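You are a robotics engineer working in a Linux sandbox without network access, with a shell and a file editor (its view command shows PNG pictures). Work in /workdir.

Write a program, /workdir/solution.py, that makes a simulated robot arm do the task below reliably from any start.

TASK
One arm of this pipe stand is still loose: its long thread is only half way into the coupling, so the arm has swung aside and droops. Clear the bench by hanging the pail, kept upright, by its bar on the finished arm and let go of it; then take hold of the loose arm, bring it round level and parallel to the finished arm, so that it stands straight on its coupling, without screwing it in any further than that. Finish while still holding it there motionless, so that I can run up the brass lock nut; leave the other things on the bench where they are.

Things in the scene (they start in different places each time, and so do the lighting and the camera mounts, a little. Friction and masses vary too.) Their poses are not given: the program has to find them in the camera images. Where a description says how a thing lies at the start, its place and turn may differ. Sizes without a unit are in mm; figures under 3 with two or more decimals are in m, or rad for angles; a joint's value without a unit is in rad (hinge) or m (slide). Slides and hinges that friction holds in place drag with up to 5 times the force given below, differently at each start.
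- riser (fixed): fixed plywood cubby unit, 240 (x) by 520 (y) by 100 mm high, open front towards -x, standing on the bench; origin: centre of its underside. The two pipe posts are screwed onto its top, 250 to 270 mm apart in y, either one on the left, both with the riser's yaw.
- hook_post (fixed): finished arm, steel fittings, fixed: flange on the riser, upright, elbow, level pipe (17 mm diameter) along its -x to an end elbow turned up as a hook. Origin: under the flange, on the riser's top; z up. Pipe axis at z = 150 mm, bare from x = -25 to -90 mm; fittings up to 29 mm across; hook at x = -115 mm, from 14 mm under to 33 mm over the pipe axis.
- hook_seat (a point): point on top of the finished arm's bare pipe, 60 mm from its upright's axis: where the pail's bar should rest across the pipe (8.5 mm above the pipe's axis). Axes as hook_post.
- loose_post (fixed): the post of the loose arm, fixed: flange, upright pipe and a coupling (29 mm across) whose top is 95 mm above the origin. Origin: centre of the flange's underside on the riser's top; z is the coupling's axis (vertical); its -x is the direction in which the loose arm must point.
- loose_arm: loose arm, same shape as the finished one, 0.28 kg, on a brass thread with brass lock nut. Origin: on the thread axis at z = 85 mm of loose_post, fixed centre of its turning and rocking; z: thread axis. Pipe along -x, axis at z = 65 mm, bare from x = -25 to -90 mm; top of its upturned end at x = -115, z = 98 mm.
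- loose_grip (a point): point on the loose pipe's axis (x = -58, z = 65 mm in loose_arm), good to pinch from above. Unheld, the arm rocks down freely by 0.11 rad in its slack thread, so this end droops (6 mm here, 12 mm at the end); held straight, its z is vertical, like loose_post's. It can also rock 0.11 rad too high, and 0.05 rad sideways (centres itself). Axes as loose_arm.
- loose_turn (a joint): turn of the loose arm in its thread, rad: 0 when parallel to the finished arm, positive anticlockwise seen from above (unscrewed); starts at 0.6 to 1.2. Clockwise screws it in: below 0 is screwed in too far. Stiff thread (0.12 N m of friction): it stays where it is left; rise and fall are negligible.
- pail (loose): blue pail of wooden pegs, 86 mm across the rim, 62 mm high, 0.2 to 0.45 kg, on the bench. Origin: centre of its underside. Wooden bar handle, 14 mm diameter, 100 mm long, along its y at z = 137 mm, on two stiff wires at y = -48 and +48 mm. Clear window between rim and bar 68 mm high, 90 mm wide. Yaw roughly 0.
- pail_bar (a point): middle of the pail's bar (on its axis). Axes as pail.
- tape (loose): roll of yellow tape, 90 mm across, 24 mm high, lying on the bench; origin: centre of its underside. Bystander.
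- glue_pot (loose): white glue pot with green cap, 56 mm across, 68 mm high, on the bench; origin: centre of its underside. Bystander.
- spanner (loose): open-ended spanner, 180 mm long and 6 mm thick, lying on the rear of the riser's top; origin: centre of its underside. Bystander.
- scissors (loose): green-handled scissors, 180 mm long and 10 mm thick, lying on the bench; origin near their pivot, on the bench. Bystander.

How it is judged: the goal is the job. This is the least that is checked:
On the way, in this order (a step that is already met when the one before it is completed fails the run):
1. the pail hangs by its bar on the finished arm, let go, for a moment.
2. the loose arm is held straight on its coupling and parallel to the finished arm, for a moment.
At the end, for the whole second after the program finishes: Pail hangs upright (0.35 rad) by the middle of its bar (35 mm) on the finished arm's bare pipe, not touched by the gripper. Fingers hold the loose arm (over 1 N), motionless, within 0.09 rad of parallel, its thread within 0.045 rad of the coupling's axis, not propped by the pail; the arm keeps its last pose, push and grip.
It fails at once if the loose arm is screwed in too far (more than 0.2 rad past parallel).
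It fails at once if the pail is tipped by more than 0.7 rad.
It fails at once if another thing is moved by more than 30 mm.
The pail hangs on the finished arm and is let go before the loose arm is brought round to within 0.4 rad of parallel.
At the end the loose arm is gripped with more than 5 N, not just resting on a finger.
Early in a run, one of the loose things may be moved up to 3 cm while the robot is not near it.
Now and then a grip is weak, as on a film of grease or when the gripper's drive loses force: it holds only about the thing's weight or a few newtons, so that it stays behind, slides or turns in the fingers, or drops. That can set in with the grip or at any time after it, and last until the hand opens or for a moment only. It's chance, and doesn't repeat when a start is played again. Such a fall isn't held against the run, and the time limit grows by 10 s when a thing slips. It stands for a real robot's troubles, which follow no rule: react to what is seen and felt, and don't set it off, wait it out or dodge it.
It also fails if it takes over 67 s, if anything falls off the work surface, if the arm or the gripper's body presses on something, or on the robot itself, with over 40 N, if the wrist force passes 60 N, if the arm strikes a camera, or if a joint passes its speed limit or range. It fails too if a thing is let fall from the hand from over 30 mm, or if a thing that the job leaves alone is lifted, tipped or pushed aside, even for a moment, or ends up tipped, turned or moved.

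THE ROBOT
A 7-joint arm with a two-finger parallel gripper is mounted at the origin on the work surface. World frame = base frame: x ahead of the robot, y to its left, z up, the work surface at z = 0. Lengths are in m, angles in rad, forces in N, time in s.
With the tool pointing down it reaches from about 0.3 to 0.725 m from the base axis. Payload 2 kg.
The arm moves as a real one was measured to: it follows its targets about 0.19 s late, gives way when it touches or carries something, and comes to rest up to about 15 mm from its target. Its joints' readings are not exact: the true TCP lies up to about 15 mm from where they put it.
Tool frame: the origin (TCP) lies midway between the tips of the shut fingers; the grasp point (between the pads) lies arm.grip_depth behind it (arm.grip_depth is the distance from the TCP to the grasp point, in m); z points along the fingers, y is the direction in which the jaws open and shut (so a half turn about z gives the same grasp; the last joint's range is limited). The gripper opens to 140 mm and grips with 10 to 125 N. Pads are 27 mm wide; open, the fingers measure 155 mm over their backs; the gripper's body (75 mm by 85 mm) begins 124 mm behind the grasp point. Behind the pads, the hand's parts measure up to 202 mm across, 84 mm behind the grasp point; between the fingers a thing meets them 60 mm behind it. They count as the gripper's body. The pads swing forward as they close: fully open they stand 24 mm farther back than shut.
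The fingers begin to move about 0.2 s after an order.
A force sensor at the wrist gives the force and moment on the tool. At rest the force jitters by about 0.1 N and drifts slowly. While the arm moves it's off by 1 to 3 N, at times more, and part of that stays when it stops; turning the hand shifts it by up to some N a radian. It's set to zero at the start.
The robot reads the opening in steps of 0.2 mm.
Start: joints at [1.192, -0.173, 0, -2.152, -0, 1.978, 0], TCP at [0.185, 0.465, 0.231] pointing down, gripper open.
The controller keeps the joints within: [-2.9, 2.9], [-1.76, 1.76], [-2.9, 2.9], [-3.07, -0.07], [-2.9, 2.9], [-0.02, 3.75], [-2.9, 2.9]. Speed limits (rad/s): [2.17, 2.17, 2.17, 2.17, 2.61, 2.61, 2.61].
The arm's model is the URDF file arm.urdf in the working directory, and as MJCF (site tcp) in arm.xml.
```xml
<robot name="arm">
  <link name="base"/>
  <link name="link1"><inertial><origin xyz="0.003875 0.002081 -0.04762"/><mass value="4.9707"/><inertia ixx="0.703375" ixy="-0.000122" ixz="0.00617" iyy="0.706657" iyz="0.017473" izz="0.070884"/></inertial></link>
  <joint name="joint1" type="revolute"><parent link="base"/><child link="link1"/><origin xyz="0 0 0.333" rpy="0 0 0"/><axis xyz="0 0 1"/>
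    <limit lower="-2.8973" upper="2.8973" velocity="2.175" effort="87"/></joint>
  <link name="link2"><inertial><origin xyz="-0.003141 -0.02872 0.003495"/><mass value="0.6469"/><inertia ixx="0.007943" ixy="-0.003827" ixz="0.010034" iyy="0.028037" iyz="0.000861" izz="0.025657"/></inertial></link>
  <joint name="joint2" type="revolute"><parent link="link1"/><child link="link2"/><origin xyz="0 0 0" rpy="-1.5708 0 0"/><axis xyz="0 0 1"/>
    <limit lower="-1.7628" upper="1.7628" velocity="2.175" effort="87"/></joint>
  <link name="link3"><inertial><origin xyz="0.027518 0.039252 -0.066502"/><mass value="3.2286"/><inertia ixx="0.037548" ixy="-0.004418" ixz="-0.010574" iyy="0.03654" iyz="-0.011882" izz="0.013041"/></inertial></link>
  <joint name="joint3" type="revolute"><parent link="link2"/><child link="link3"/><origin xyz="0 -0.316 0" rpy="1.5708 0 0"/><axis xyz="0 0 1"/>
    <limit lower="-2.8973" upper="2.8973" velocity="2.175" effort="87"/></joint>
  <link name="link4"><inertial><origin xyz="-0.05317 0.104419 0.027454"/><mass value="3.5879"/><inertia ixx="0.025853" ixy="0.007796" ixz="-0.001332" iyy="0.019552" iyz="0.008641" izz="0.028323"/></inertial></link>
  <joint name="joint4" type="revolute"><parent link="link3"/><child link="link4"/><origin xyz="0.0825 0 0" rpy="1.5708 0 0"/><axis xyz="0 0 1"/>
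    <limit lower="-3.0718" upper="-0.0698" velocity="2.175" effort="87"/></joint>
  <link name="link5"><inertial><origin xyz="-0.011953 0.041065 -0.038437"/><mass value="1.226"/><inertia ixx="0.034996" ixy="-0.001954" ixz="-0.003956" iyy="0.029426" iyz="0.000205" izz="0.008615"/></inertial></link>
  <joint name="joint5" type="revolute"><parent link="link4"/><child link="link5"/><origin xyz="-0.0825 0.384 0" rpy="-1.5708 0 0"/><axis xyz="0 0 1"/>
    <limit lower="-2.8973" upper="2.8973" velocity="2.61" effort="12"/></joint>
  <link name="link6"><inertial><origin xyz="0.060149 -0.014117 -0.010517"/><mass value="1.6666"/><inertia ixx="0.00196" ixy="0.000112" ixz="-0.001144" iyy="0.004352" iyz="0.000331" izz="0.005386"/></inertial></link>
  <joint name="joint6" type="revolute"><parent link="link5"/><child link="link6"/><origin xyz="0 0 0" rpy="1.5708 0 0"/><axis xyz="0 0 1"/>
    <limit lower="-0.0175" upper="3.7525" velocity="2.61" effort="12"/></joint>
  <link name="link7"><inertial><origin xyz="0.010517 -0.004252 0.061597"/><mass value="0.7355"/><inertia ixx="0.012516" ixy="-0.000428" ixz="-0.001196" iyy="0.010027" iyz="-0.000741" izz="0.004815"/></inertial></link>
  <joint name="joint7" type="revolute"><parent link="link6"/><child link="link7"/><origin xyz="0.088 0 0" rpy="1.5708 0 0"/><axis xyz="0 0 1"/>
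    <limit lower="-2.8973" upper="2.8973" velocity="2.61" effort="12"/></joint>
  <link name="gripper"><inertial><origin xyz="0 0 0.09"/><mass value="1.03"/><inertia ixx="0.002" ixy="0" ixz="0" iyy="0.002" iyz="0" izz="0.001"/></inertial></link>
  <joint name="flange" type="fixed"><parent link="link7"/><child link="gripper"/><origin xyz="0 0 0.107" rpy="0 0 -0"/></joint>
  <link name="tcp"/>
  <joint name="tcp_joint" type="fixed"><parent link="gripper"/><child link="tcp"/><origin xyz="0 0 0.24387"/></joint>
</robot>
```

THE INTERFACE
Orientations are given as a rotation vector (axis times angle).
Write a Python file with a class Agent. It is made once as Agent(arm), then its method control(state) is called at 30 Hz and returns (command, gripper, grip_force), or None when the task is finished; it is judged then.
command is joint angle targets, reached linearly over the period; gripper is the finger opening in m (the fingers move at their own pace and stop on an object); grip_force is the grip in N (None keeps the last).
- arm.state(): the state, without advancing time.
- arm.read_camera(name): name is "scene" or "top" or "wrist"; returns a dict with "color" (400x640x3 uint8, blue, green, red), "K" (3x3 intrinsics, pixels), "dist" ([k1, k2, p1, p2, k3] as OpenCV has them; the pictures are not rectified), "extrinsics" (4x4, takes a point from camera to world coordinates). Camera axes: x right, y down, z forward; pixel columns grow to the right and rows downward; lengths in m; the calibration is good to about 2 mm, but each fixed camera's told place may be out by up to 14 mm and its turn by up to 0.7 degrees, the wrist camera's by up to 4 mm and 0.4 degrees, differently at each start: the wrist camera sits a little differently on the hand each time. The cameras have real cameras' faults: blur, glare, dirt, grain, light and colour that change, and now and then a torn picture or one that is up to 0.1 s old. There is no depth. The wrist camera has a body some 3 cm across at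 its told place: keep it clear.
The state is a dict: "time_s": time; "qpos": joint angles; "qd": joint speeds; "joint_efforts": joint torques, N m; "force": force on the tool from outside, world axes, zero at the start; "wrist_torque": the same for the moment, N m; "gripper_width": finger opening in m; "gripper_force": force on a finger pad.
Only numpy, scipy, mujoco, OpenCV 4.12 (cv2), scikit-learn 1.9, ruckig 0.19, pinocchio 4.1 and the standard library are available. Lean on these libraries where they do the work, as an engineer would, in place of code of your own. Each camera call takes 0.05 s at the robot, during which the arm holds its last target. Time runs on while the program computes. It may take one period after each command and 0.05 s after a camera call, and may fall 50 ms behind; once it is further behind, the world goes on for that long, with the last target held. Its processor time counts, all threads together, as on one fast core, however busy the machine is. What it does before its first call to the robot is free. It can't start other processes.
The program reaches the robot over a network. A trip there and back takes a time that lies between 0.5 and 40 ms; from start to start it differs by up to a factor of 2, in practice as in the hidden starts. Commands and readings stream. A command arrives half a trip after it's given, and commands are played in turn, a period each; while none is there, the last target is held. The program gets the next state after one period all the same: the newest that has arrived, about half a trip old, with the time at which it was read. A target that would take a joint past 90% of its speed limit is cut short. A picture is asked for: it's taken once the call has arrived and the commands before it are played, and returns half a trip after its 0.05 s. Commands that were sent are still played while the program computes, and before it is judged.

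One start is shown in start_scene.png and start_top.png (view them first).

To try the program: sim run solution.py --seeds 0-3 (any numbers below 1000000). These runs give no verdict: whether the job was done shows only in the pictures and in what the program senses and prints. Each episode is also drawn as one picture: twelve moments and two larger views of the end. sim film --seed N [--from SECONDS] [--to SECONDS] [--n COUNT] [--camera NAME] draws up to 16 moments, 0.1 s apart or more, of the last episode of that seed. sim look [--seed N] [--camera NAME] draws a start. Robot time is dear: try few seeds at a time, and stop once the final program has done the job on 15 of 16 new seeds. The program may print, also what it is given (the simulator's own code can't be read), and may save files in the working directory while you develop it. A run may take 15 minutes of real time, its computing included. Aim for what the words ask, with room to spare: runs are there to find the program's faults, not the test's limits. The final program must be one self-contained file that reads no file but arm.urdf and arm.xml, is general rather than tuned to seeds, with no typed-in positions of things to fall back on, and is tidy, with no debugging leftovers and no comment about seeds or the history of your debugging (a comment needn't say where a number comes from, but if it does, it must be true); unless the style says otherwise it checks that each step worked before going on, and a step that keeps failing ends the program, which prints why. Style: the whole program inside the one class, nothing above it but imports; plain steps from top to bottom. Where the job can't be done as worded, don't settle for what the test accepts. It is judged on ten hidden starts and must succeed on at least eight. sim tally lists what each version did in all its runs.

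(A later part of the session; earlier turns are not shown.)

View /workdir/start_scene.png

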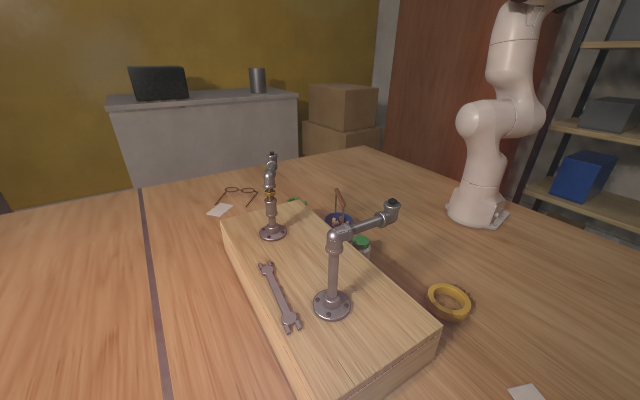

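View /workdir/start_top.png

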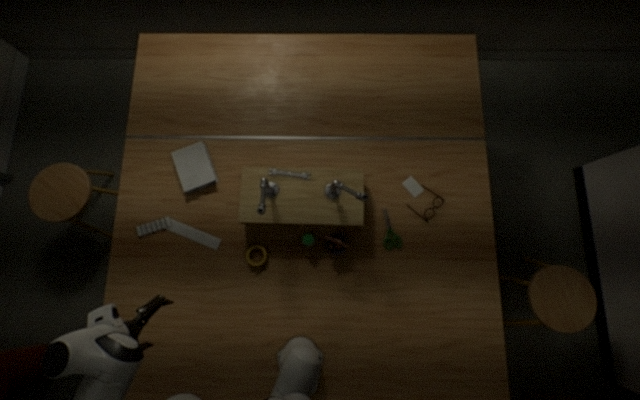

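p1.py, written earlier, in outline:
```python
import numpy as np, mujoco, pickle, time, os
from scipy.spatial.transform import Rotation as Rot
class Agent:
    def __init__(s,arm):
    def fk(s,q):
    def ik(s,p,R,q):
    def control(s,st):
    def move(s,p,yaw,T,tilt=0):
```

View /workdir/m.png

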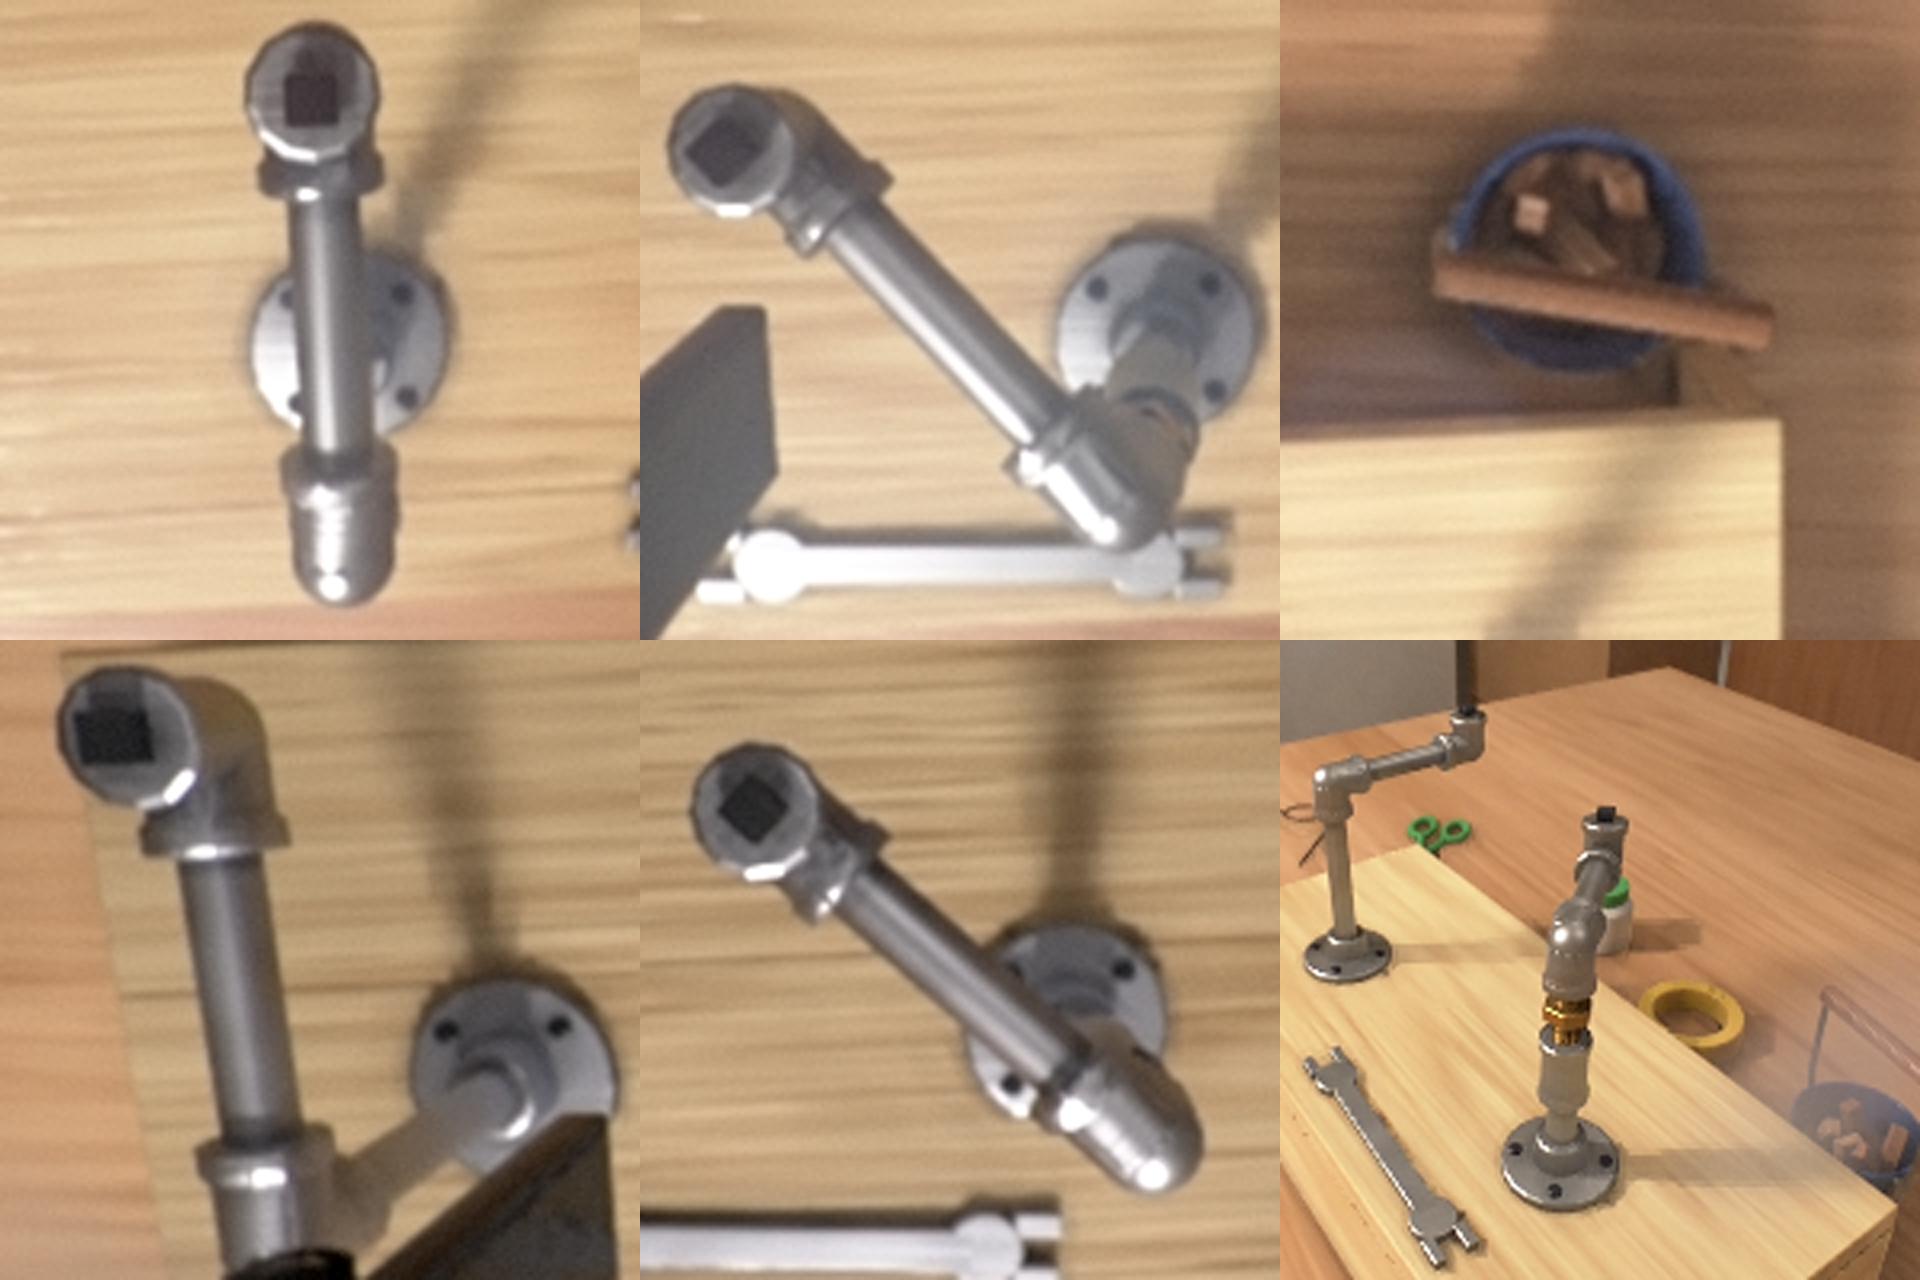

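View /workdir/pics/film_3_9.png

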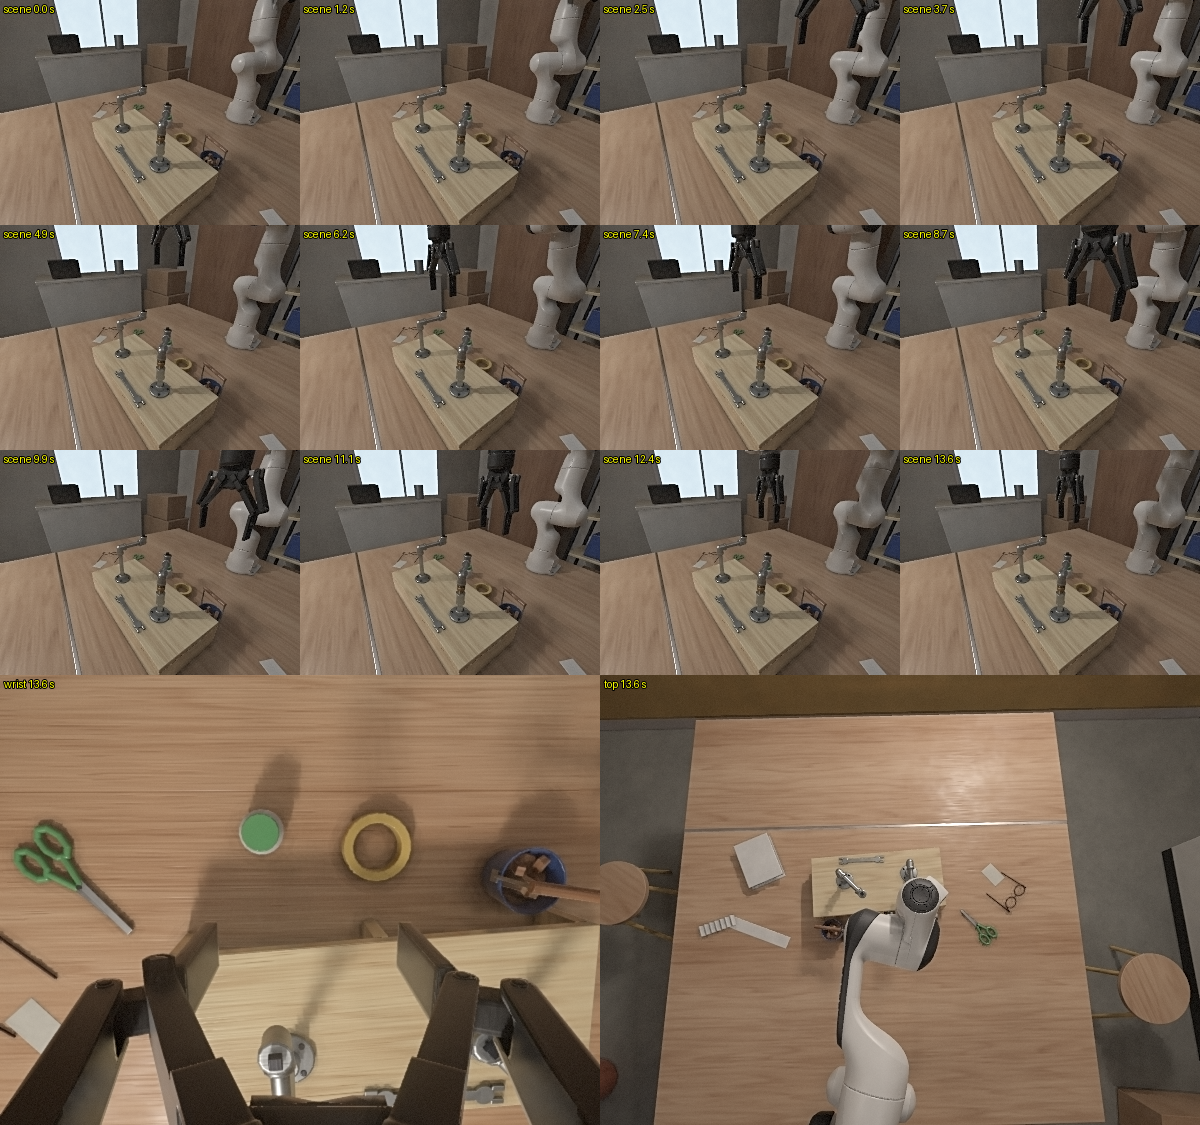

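```bash
cd /workdir; cat > loc.py <<'E'
import pickle,numpy as np,mujoco,collections
np.set_printoptions(precision=4,suppress=True,linewidth=170)
class Loc:
    def __init__(s,q,delay=.07,fr=(.65,1.15,.55,1.05,.6,.62,.38),extra=-.25,D=(4,6,5,5,3,2,1)):
        s.m=mujoco.MjModel.from_xml_path('arm.xml');s.m.opt.timestep=1/600;s.m.opt.gravity[:]=0;s.d=mujoco.MjData(s.m);s.d.qpos[:]=q
        s.m.dof_frictionloss[:]=fr;s.m.dof_solimp[:,:2]=.9999;s.m.dof_solref[:,0]=.004;s.buf=collections.deque([q.copy()]*int(delay*600+1));s.last=q.copy();s.extra=extra;s.D=np.array(D)
        mujoco.mj_forward(s.m,s.d);s.f=np.zeros(3)
    def step(s,c):
        J=np.zeros((6,7));m,d=s.m,s.d
        for i in range(20):
            s.buf.append(s.last+(c-s.last)*(i+1)/20);e=s.buf.popleft()-d.qpos
            mujoco.mj_jacBody(m,d,J[:3],J[3:],8)
            d.qfrc_applied[:]=np.array([40,30,50,25,35,25,10])*e-s.D*d.qvel+J.T@(np.array([400]*3+[15]*3)*(J@e)-np.array([37]*3+[2]*3)*(J@d.qvel))+J[:3].T@(np.array([0,0,s.extra*9.8])+s.f)+d.qfrc_bias
            mujoco.mj_step(m,d)
        s.last=c.copy()
if __name__=='__main__':
    from scipy.optimize import minimize
    l,p=pickle.load(open('d/p1_0.pk','rb'))
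    t=np.array([x['time_s'] for x in l]);q=np.array([x['qpos'] for x in l]);c=np.array([x['cmd'] for x in l])
    for delay in (.04,.08,.11,.14):
      for extra in (0,-.15,-.25):
        L=Loc(q[0],delay,extra=extra);Q=[]
        for i in range(len(t)):
            Q.append(L.d.qpos.copy())
            for k in range(1 if i==len(t)-1 else round((t[i+1]-t[i])*30)):L.step(c[i])
        print(delay,extra,(np.array(Q)-q).std(0))
E
python3 loc.py
```

```text
0.04 0 [0.025  0.0166 0.0042 0.0218 0.     0.0118 0.0203]
0.04 -0.15 [0.025  0.0164 0.0042 0.0217 0.     0.0117 0.0203]
0.04 -0.25 [0.025  0.0164 0.0042 0.0217 0.     0.0116 0.0203]
0.08 0 [0.0121 0.0097 0.0043 0.0121 0.     0.0064 0.0098]
0.08 -0.15 [0.0121 0.0096 0.0043 0.0121 0.     0.0063 0.0098]
0.08 -0.25 [0.0122 0.0095 0.0043 0.0122 0.     0.0062 0.0098]
0.11 0 [0.0041 0.0057 0.0043 0.0058 0.     0.003  0.0022]
0.11 -0.15 [0.0041 0.0056 0.0043 0.0061 0.     0.0029 0.0022]
0.11 -0.25 [0.0041 0.0055 0.0043 0.0063 0.     0.0028 0.0022]
0.14 0 [0.0091 0.0059 0.0043 0.0061 0.     0.0034 0.0064]
0.14 -0.15 [0.0091 0.0059 0.0043 0.0065 0.     0.0035 0.0064]
0.14 -0.25 [0.0091 0.0059 0.0043 0.0068 0.     0.0035 0.0064]
```

```bash
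cd /workdir; cat > ct.py <<'E'
from loc import *
from scipy.spatial.transform import Rotation as Rot
import p1
A=p1.Agent(None)
def R(yaw,tilt=0): return (Rot.from_euler('z',yaw)*Rot.from_euler('y',-tilt)*Rot.from_euler('x',np.pi)).as_matrix()
FR=np.array([.65,1.15,.55,1.05,.6,.62,.38])
def Kmat(q):
    A.fk(q);J=np.zeros((6,7));mujoco.mj_jacBody(A.m,A.d,J[:3],J[3:],8)
    return np.diag([40,30,50,25,35,25,10.])+J.T@np.diag([400]*3+[15]*3)@J
def test(ki,ff,fb,e0,delay=.115,sc=1,verbose=False):
    q=np.array([0.2,0,0,-2,0,2,0.2]);L=Loc(q,delay,FR*sc,-.2);I=np.zeros(7);ref=q.copy();hist=collections.deque([q]*4);ex=q.copy();out=[];push=np.zeros(7)
    for p,yaw,T in [((.56,.13,.42),0,1.3),((.56,-.13,.42),0,1.2),((.62,-.1,.32),0,1),((.45,.1,.2),.4,1.5),((.45,.1,.11),.4,1),((.45,.1,.275),.4,1.2),((.48,-.1,.275),0,1.5),((.61,-.1,.275),0,1.5),((.61,-.1,.255),0,1),((.63,.1,.32),1,1.5),((.63,.1,.23),1,1.2),((.631,.102,.23),1.01,.3)]:
        p0,R0=A.fk(ref);R1=R(yaw);w=Rot.from_matrix(R1@R0.T).as_rotvec();n=int(T*30);tr=[];lat=0
        for i in range(1,n+46):
            u=min(i/n,1);s=10*u**3-15*u**4+6*u**5
            new=A.ik(p0+(p-p0)*s,Rot.from_rotvec(w*s).as_matrix()@R0,ref);v=(new-ref)*30;ref=new
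            hist.append(ref);dl=hist.popleft();vex=(dl-ex)*.22;ex=ex+vex;e=ex-L.d.qpos
            I+=ki/30*np.clip(e,-.02,.02)
            push=np.clip(ff*np.tanh(v/.02)+fb*np.clip(e/e0,-1,1),-1,1)
            L.step(ref+I+np.linalg.solve(Kmat(ref),FR*push))
            a,B=A.fk(L.d.qpos);dd=(p-p0)/np.linalg.norm(p-p0);lat=max(lat,np.linalg.norm(np.cross(a-p0,dd)))
            if i in(n+15,n+24,n+45):tr+=[np.linalg.norm(a-p)*1e3,np.linalg.norm(Rot.from_matrix(B@R1.T).as_rotvec())*1e3]
        out.append(tr+[lat*1e3])
    if verbose:print(np.round(out,1))
    return np.round(np.mean(out,0),1),np.round(np.max(out,0),1)
for a in [(0,0,0,1),(1.5,0,0,1),(2.5,0,0,1),(1,.9,0,1),(1,.9,.6,.003),(1,.9,.8,.003),(.5,.9,.8,.002),(1.5,.9,.6,.003),(1.5,.9,.6,.006),(2,.9,.5,.003),(1,.6,.6,.003)]:print(a,*test(*a))
test(1,.9,.6,.003,verbose=True)
E
python3 ct.py
```

```text
(0, 0, 0, 1) [ 5.4 17.4  5.3 17.4  5.3 17.4  7.3] [ 7.  24.4  6.4 24.4  6.4 24.4 12. ]
(1.5, 0, 0, 1) [5.2 8.6 4.8 8.  3.1 4.1 8.1] [ 9.9 23.7 12.1 18.3  8.4 12.3 14.7]
(2.5, 0, 0, 1) [5.3 7.5 4.7 6.3 3.1 4.2 7.9] [11.9 18.2 12.  12.4 10.3  7.9 16.4]
(1, 0.9, 0, 1) [3.7 6.8 3.2 5.4 2.7 3.4 6.5] [ 5.  12.5  4.7  9.3  6.1  6.6 11.6]
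(1, 0.9, 0.6, 0.003) [2.1 4.8 1.8 3.4 1.3 1.9 5. ] [ 4.1  9.2  3.   5.6  2.2  3.5 11.7]
(1, 0.9, 0.8, 0.003) [2.1 3.7 1.9 3.2 1.1 2.3 5.2] [ 4.   6.2  3.3  5.4  1.7  4.7 11.4]
(0.5, 0.9, 0.8, 0.002) [1.7 3.3 1.4 2.2 1.3 1.8 4.9] [ 3.7  6.1  2.7  4.3  2.5  3.3 11.7]
(1.5, 0.9, 0.6, 0.003) [2.5 4.3 2.3 2.9 1.4 1.9 5.7] [ 4.4  6.2  4.4  4.6  2.9  3.7 12.2]
(1.5, 0.9, 0.6, 0.006) [2.5 5.  2.3 3.2 1.6 2.4 5.6] [ 4.4  7.4  4.5  6.5  2.9  6.4 11.6]
(2, 0.9, 0.5, 0.003) [3.3 4.8 3.2 3.2 1.2 2.4 6.3] [ 5.9  7.5  5.7  6.4  2.4  3.6 12.7]
(1, 0.6, 0.6, 0.003) [2.1 4.7 1.6 3.1 1.4 2.1 5.2] [ 3.6  8.2  3.   6.5  2.1  3.2 12. ]
[[ 4.1  3.   1.7  3.   1.5  1.7 11.3]
 [ 3.   5.   3.   2.1  1.6  0.5  8.5]
 [ 1.2  7.7  1.1  5.6  1.2  3.5  4.5]
 [ 2.2  6.   2.2  4.9  1.5  2.4 11.7]
 [ 1.9  4.7  1.6  1.4  0.9  0.5  2.9]
 [ 0.6  9.2  1.3  4.6  0.8  2.2  3.7]
 [ 1.6  2.5  1.7  2.8  1.4  2.3  1.8]
 [ 2.8  2.3  1.6  1.9  1.2  1.8  4.6]
 [ 2.6  5.2  2.5  4.8  1.2  2.1  1.6]
 [ 2.6  3.3  2.7  3.4  2.2  1.5  4.4]
 [ 1.5  5.6  1.   3.6  0.9  1.7  3.9]
 [ 1.2  2.7  1.2  2.6  1.2  2.6  0.9]]
```

```bash
cd /workdir; python3 - <<'E'
s=open('ct.py').read()
s=s[:s.index('for a in [(0,0,0,1)')]
s=s.replace("def test(ki,ff,fb,e0,","def test(ki,ff,fb,e0,kp,vg,al,v0,")
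s=s.replace("*.22","*al").replace("I+=ki/30*np.clip(e,-.02,.02)","g=1/(1+(np.abs(vex).max()*30/vg)**2);I+=g*ki/30*np.clip(e,-.01,.01)").replace("ref+I+","ref+I+kp*np.clip(e,-.02,.02)+").replace("v/.02","v/v0")
s+='''
from multiprocessing import Pool
def cost(a):
    r=[test(*a,delay=d,sc=sc) for d,sc in ((.11,1),(.145,.9))]
    return sum((m+.3*x)@[1,.2,1.5,.3,1.5,.3,.3] for m,x in r),a,r
if __name__=='__main__':
  rng=np.random.default_rng(0);mu=np.log([1,.8,.7,.003,.4,.1,.25,.02]);sg=np.array([.6,.3,.3,.5,.7,.8,.2,.8])
  with Pool(4) as P:
    for it in range(6):
        r=sorted(P.map(cost,np.exp(mu+sg*rng.normal(size=(32,8)))),key=lambda x:x[0]);X=np.log([x[1] for x in r[:7]]);mu=X.mean(0);sg=.5*sg+.5*X.std(0)
        print(r[0],np.exp(mu),flush=True)
'''
open('ct2.py','w').write(s)
E
OMP_NUM_THREADS=1 python3 ct2.py
```

```text
(np.float64(22.451999999999998), array([1.8265, 0.6646, 1.2092, 0.0016, 0.2517, 0.2113, 0.2525, 0.0993]), [(array([1.3, 3.4, 0.7, 1.6, 0.4, 0.9, 5.3]), array([ 3.5,  7.4,  1.5,  2.5,  0.7,  1.7, 12.3])), (array([2.1, 2.4, 1. , 2. , 0.7, 1.2, 5.1]), array([ 4.5,  4. ,  2.5,  3.6,  1. ,  2.2, 13.4]))]) [1.1693 0.8695 0.8416 0.0022 0.3396 0.1179 0.2236 0.0202]
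(np.float64(21.832), array([1.4037, 0.6505, 1.1166, 0.001 , 0.2106, 0.1398, 0.2948, 0.0263]), [(array([1.4, 2.9, 0.5, 1.4, 0.4, 0.9, 4.8]), array([ 3.5,  5.5,  1.1,  2.6,  0.6,  1.8, 12.7])), (array([2.1, 2. , 1.1, 2. , 0.8, 1.8, 5. ]), array([ 4.2,  5.1,  1.9,  3.1,  1.3,  2.6, 13.1]))]) [0.9674 0.9146 1.0021 0.0016 0.2923 0.1514 0.2393 0.0174]
(np.float64(19.333), array([1.199 , 1.061 , 0.8666, 0.0008, 0.188 , 0.4326, 0.2987, 0.0135]), [(array([1.1, 1.8, 0.7, 1.4, 0.5, 1.2, 5. ]), array([ 3.2,  4.8,  1.3,  2.5,  0.8,  1.8, 13.1])), (array([1.3, 2.6, 0.7, 1.8, 0.4, 1.2, 4.9]), array([ 3.3,  7.2,  1.3,  5.3,  0.7,  2.3, 13.2]))]) [1.0459 0.9989 0.9563 0.0013 0.2424 0.2065 0.2686 0.013 ]
(np.float64(19.735), array([0.98  , 0.9119, 0.9484, 0.001 , 0.1955, 0.1296, 0.3006, 0.0255]), [(array([1.3, 1.8, 0.5, 0.9, 0.5, 1. , 4.7]), array([ 3.8,  5.9,  1.3,  2.7,  1.1,  2.3, 13.1])), (array([1.8, 1.8, 0.8, 1.5, 0.5, 0.8, 4.6]), array([ 4.3,  6.1,  1.4,  2.4,  0.9,  1.6, 12.9]))]) [0.9424 0.9535 0.9583 0.0013 0.1892 0.1924 0.268  0.0137]
(np.float64(19.637999999999998), array([1.2632, 0.8692, 0.8462, 0.0011, 0.2461, 0.2799, 0.2572, 0.0235]), [(array([1.5, 2.3, 0.7, 1.4, 0.5, 1. , 4.9]), array([ 3.5,  5.2,  1. ,  3.1,  0.9,  2.7, 13. ])), (array([1.6, 2.6, 0.6, 1.5, 0.3, 1.1, 4.9]), array([ 3.5,  5.9,  1.5,  4.3,  0.5,  2. , 13.2]))]) [1.1395 0.8596 0.9155 0.0012 0.1701 0.2031 0.2607 0.0158]
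(np.float64(18.682), array([1.3426, 0.8512, 0.8842, 0.0008, 0.177 , 0.1449, 0.2573, 0.0226]), [(array([1.3, 2.4, 0.6, 1.3, 0.4, 0.9, 4.9]), array([ 3.8,  5.4,  1.2,  2.6,  0.7,  1.8, 12.5])), (array([1.6, 1.9, 0.8, 1. , 0.3, 0.7, 4.6]), array([ 3.9,  6.1,  1.6,  1.8,  0.6,  1.1, 12.5]))]) [1.2542 0.8003 0.9438 0.001  0.1519 0.2403 0.2737 0.0196]
```

```bash
cd /workdir; cat > vis.py <<'E'
import cv2, numpy as np, mujoco
from scipy.optimize import least_squares
from scipy.spatial.transform import Rotation
class V:
    RISER_TOP=.1; PIVOT=.185
    def __init__(self):
        self.camera_shift=np.zeros(3)
    @staticmethod
    def frame(position, yaw=0.0, pitch=0.0, roll=0.0):
        pose=np.eye(4); pose[:3,:3]=Rotation.from_euler("ZYX",[yaw,pitch,roll]).as_matrix(); pose[:3,3]=position
        return pose
    @staticmethod
    def place(pose, pts): return pts@pose[:3,:3].T+pose[:3,3]
    @staticmethod
    def cylinder(a,b,r):
        a,b=np.array(a,float),np.array(b,float)
        _,_,axes=np.linalg.svd([b-a]); t=np.linspace(0,2*np.pi,32,endpoint=False)[:,None]
        ring=r*(np.cos(t)*axes[1]+np.sin(t)*axes[2])
        return np.vstack([a+ring,b+ring])/1000
    @staticmethod
    def ball(c,r):
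        k=np.arange(400)+.5; z=1-k/200; t=k*np.pi*(3-5**.5); s=np.sqrt(1-z*z)
        return (np.array(c)+r*np.c_[s*np.cos(t),s*np.sin(t),z])/1000
    @staticmethod
    def box(xs,ys,zs): return np.array([(x,y,z) for x in xs for y in ys for z in zs])/1000
    def arm_parts(self,D=(8.5,14.3,12.2,25,19,90,96,115,83,89,32.5,5)):
        c=self.cylinder; rp,rc,re,a,b,e,f,L,h0,h1,rf,tf=D
        arm=[(c((-a,0,65),(-e,0,65),rp),1),(c((-a,0,65),(-b,0,65),rc),1),(c((-e,0,65),(-f,0,65),rc),1),
             (np.vstack([self.ball((0,0,65),re),c((0,0,65),(-b,0,65),re)]),1),
             (np.vstack([self.ball((-L,0,65),re),c((-L,0,65),(-f,0,65),re)]),1),
             (c((-L,0,h0),(-L,0,h1),rc),1),(c((-L,0,65),(-L,0,h0),re),0),(self.box((-L-6,-L+6),(-6,6),(89,98)),0),
             (c((0,0,40),(0,0,65),13),0),(c((0,0,0),(0,0,46),14.5),0)]
        post=[(c((0,0,-85),(0,0,-85+tf),rf),1),(c((0,0,-80),(0,0,10),14.5),0)]
        return arm,post
    def hand_parts(self,width):
        half=500*width; tip=-self.pad_setback(width)*1000
        parts=[]
        for side in (-1,1):
            pad=self.box((-13.5,13.5),(side*half,side*(half+7.5)),(tip,tip-65))
            link=np.vstack([self.box((-20,20),(side*(half-1),side*(half+38)),(tip-62,)),self.box((-20,20),(0,side*70),(-140,))])
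            parts+=[pad,link]
        return parts+[self.box((-40,40),(-65,65),(-140,-150))]
    @staticmethod
    def pad_setback(width):
        return .1-np.sqrt(.1**2-(.464*width)**2)
    def make_view(self,shot,tool,width):
        v=dict(K=shot['K'],told=shot['extrinsics'],tool=tool,width=width)
        img=cv2.GaussianBlur(cv2.undistort(shot['color'],shot['K'],shot['dist']).astype(np.float32),(0,0),.7)
        v['image']=img; v['yellow']=img@np.float32([-1,.5,.5])
        hand=np.zeros(img.shape[:2],np.uint8)
        for p in self.hand_parts(width): cv2.fillConvexPoly(hand,cv2.convexHull(self.project(v,self.place(tool,p)).astype(np.int32)),1)
        v['hand']=cv2.dilate(hand,np.ones((11,11)))
        return v
    def project(self,v,pts):
        cam=v['told']; p=(pts-cam[:3,3]-v['tool'][:3,:3]@self.camera_shift)@cam[:3,:3]@v['K'].T
        return p[...,:2]/np.maximum(p[...,2:],.01)
    @staticmethod
    def sample(img,px,outside=0):
        return cv2.remap(img,px.astype(np.float32),None,cv2.INTER_LINEAR,borderValue=outside)
    def flat_map(self,views,feature,grid,z):
        pts=np.dstack([grid,np.full(grid.shape[:2],z)]); tot=0;n=0
        for v in views:
            px=self.project(v,pts); seen=self.sample(v['hand'],px,1)==0
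            tot=tot+seen*self.sample(feature(v['image']),px); n=n+seen
        m=tot/np.maximum(n,1); return np.where(n>0,m,np.median(m[n>0])).astype(np.float32)
    @staticmethod
    def contrast(flat,shape,band=4):
        around=cv2.dilate(shape,np.ones((2*band+1,)*2))-shape
        return cv2.filter2D(flat,-1,(shape/shape.sum()-around/around.sum()).astype(np.float32))
    def search_posts(self,views):
        cell=.003
        grid=np.stack(np.meshgrid(np.arange(.4,.9,cell),np.arange(-.42,.42,cell),indexing='ij'),-1)
        grey=lambda im:(im[...,0]+4)/(im[...,1:].mean(-1)+4)
        grey=lambda im:np.minimum((im[...,0]+4)/(.5*im[...,1]+.5*im[...,2]+4),1)
        low=self.flat_map(views,grey,grid,.104); high=self.flat_map(views,grey,grid,.25)
        flange=self.contrast(low,cv2.circle(np.zeros((41,41),np.uint8),(20,20),round(.031/cell),1,-1))
        yaws=np.arange(-.36,1.6,.06); score=[]
        for yaw in yaws:
            shape=np.zeros((101,101),np.uint8); end=(round(50-.115/cell*np.sin(yaw)),round(50-.115/cell*np.cos(yaw)))
            cv2.line(shape,(50,50),end,1,5); cv2.circle(shape,end,4,1,-1); cv2.circle(shape,(50,50),4,1,-1)
            score.append(self.contrast(high,shape)+.6*flange)
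        score=np.array(score); best=(-np.inf,)
        for k in np.flatnonzero(yaws<.37):
            swung=(yaws>yaws[k]+.45)&(yaws<yaws[k]+1.35); loose=score[swung].max(0); near=cv2.dilate(loose,np.ones((11,11)))
            for side in(-1,1):
                step=np.round(side*.26/cell*np.array([-np.sin(yaws[k]),np.cos(yaws[k])])).astype(int)
                both=score[k]+np.roll(near,-step,(0,1)); at=np.unravel_index(both.argmax(),both.shape)
                if both[at]>best[0]:
                    i,j=at+step; win=np.s_[:,max(i-5,0):i+6,max(j-5,0):j+6]; sub=score[swung][win]
                    if sub.size:
                        a,b,c=np.unravel_index(sub.argmax(),sub.shape)
                        best=(both[at],np.r_[grid[at],self.PIVOT,yaws[k]],np.r_[grid[win[1:]][b,c],self.PIVOT,yaws[swung][a]],score[k][at],sub.max())
        return best
    def outline(self,v,parts):
        """parts: list of (world pts, used). returns part index, barycentric, px, normal"""
        cover=v['hand'].copy(); out=[];first=0
        for pts,used in parts:
            px=self.project(v,pts); hull=cv2.convexHull(px.astype(np.float32),returnPoints=False)[:,0]
            cv2.fillConvexPoly(cover,np.round(px[hull]*16).astype(np.int32),1,shift=4)
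            if used:
                a,b=hull,np.roll(hull,-1); edge=px[b]-px[a]; L=np.linalg.norm(edge,axis=1)+1e-9; cum=np.r_[0,np.cumsum(L)]
                s=np.arange(0,cum[-1],2.5); k=np.searchsorted(cum,s,'right')-1; u=(s-cum[k])/L[k]
                out.append(np.c_[first+a[k],first+b[k],u,edge[k,1]/L[k],-edge[k,0]/L[k],np.full(len(k),used)])
            first+=len(pts)
        out=np.vstack(out); a,b,u,n=out[:,0].astype(int),out[:,1].astype(int),out[:,2:3],out[:,3:5]
        allp=np.vstack([p for p,_ in parts]); px=self.project(v,allp[a]*(1-u)+allp[b]*u)
        ok=(self.sample(cover,np.round(px[:,None]+n[:,None]*np.array([2,4])[:,None]),1).max(1)==0)&(self.sample(v['hand'],px[None],1)[0]==0)
        return a[ok],b[ok],u[ok],px[ok],n[ok],out[ok,5]
    def edges(self,v,px,n,kind,reach):
        t=np.arange(-reach-1,reach+1.01,.5); line=px[:,None]+n[:,None]*t[:,None]
        col=self.sample(v['image'],line); d=col[:,4:]-col[:,:-4]; t=t[2:-2]
        g=np.where(kind[:,None]==1,d@np.float32([-1,.5,.5]),np.linalg.norm(d,axis=2)/2)
        k=np.clip((g*np.exp(-.5*(t/reach)**2)).argmax(1),1,len(t)-2); r=np.arange(len(k))
        l,c,h=g[r,k-1],g[r,k],g[r,k+1]; peak=(c>=l)&(c>=h)&(c>3)
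        off=t[k]+.25*(l-h)/np.minimum(l-2*c+h,-1e-6)
        w=peak*np.clip(c/max(np.percentile(c,60),3),0,1)
        return px+n*np.where(peak,off,0)[:,None],w
    def fit(self,views,model,x0,spread,reaches=(10,6,3,2.5)):
        x=np.array(x0,float)
        for reach in reaches:
            parts=model(x); found=[]
            for v in views:
                a,b,u,px,n,kind=self.outline(v,parts)
                if len(a)>10: found.append((v,a,b,u,n,*self.edges(v,px,n,kind,reach)))
            def misses(x):
                P=np.vstack([p for p,_ in model(x)])
                return np.concatenate([((self.project(v,P[a]*(1-u)+P[b]*u)-e)*n).sum(1) for v,a,b,u,n,e,w in found])
            w=np.concatenate([f[-1] for f in found]); sc=reach/5
            x=least_squares(lambda y:np.r_[w*misses(y),(y-x0)/spread],x,x_scale=spread,loss='cauchy',f_scale=sc,max_nfev=8).x
        r=misses(x); self.dbg=found
        return x,np.mean((abs(r)<1.2)&(w>.3)),len(r),np.median(abs(r))
    def post_model(self,x,droop,parts):
        A=self.frame(x[:3],x[3],-droop); P=self.frame(x[:3])
        return [(self.place(A,p),k) for p,k in parts[0]]+[(self.place(P,p),k) for p,k in parts[1]]
def draw(S,v,parts,z=4,size=160):
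    a,b,u,px,n,kind=S.outline(v,parts)
    if len(a)==0: return np.zeros((size*z,size*z,3),np.uint8)
    c=np.round((px.min(0)+px.max(0))/2-size/2)
    im=cv2.warpAffine(v['image'],np.float32([[z,0,-c[0]*z],[0,z,-c[1]*z]]),(size*z,size*z),flags=cv2.INTER_CUBIC).clip(0,255).astype(np.uint8)
    e,w=S.edges(v,px,n,kind,2.5)
    for p in px: cv2.circle(im,tuple(np.round((p-c)*z).astype(int)),1,(0,255,0),-1)
    for p in e[w>.3]: cv2.circle(im,tuple(np.round((p-c)*z).astype(int)),1,(0,0,255),-1)
    return im
E
cat > t1.py <<'E'
from vis import *
import pickle,p1,time
np.set_printoptions(precision=4,suppress=True,linewidth=170)
A=p1.Agent(None);S=V();parts=S.arm_parts();rows=[];ov=[]
for k in(0,1):
    vs=[]
    for c,s in pickle.load(open(f'd/p1_{k}.pk','rb'))[1][2:]:
        T=np.eye(4);T[:3,3],T[:3,:3]=A.fk(s['qpos']);vs.append(S.make_view(c,T,s['gripper_width']))
    ov+=[np.hstack([(v['image']+60*v['hand'][...,None]*[1,0,0]).clip(0,255) for v in(vs[0],vs[3],vs[5])])]
    t=time.time();b=S.search_posts(vs[:2]);print(b,time.time()-t)
    for x0,dr in((b[1],0),(b[2],.11)):
        m=lambda x:S.post_model(x,dr,parts);sp=np.array([.02,.02,.02,.2])
        t=time.time();r=S.fit(vs[:2],m,x0,sp);print('survey',r,time.time()-t);x=r[0]
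        print('all',S.fit(vs[:4],m,x,sp))
        for i in range(4):
            try:r=S.fit(vs[i:i+1],m,x,sp);print(i,r)
            except Exception as e:print(e)
            if i>=2:rows.append(draw(S,vs[i],m(r[0]),3))
cv2.imwrite('m.png',np.vstack([np.hstack(rows[:4]),np.hstack(rows[4:])]+ov))
E
OMP_NUM_THREADS=1 python3 t1.py
```

View /workdir/m.png

```text
(np.float32(0.32099018), array([0.532, 0.138, 0.185, 0.18 ]), array([0.49 , 0.378, 0.185, 1.26 ]), np.float32(0.05180144), np.float32(0.26918873)) 0.24538373947143555
survey (array([0.5368, 0.1386, 0.188 , 0.196 ]), np.float64(0.10238907849829351), 293, np.float64(0.12798562201866023)) 0.1143038272857666
all (array([0.5372, 0.1384, 0.1884, 0.1946]), np.float64(0.061224489795918366), 539, np.float64(0.11328570522310612))
0 (array([0.5444, 0.1406, 0.182 , 0.21  ]), np.float64(0.07377049180327869), 122, np.float64(0.5270289368591972))
1 (array([0.5395, 0.1497, 0.1653, 0.1542]), np.float64(0.11538461538461539), 156, np.float64(0.414497201153432))
2 (array([0.5287, 0.1417, 0.1848, 0.196 ]), np.float64(0.06), 100, np.float64(0.6553711496542534))
3 (array([0.5383, 0.1391, 0.1886, 0.1134]), np.float64(0.07971014492753623), 138, np.float64(0.3130400588505162))
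survey (array([0.4916, 0.3757, 0.1953, 1.2327]), np.float64(0.0896551724137931), 145, np.float64(0.5393964010476605)) 0.09931755065917969
all (array([0.4936, 0.3715, 0.2091, 1.2077]), np.float64(0.05901639344262295), 305, np.float64(0.572255987870828))
0 (array([0.4918, 0.3694, 0.2156, 1.2176]), np.float64(0.1417910447761194), 134, np.float64(0.3797705725795971))
need at least one array to concatenate
need at least one array to concatenate
3 (array([0.4932, 0.3735, 0.1946, 1.2327]), np.float64(0.011111111111111112), 180, np.float64(0.8446981984811225))
(np.float32(0.30859047), array([0.577, 0.111, 0.185, 0.3  ]), array([0.493, 0.375, 0.185, 1.26 ]), np.float32(0.050063033), np.float32(0.25852743)) 0.3371717929840088
survey (array([0.5757, 0.1053, 0.1942, 0.2422]), np.float64(0.05952380952380952), 252, np.float64(0.14644548612907124)) 0.205796480178833
all (array([0.5744, 0.1082, 0.1946, 0.272 ]), np.float64(0.06027820710973725), 647, np.float64(0.12094604527975938))
0 (array([0.5814, 0.1058, 0.1924, 0.2698]), np.float64(0.05555555555555555), 126, np.float64(0.2709598652574132))
1 (array([0.5733, 0.1033, 0.1982, 0.2419]), np.float64(0.1037037037037037), 135, np.float64(0.1189408997691792))
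2 (array([0.5755, 0.1011, 0.2037, 0.2837]), np.float64(0.051643192488262914), 213, np.float64(0.12392740876485057))
3 (array([0.5753, 0.1079, 0.1865, 0.2893]), np.float64(0.0718232044198895), 181, np.float64(1.434204846130135))
survey (array([0.4923, 0.3674, 0.1998, 1.2391]), np.float64(0.13157894736842105), 152, np.float64(0.14214734195273138)) 0.18168115615844727
all (array([0.4943, 0.3744, 0.1926, 1.232 ]), np.float64(0.05740181268882175), 331, np.float64(0.2356964180810094))
0 (array([0.4903, 0.3497, 0.2367, 1.1921]), np.float64(0.1388888888888889), 144, np.float64(0.1261113659413511))
1 (array([0.4959, 0.3731, 0.2048, 1.2391]), np.float64(0.125), 16, np.float64(0.6059834386329505))
need at least one array to concatenate
3 (array([0.4957, 0.3785, 0.1891, 1.2391]), np.float64(0.03208556149732621), 187, np.float64(0.3566321897945642))
[ WARN:0@4.970] global loadsave.cpp:1063 imwrite_ Unsupported depth image for selected encoder is fallbacked to CV_8U.
```

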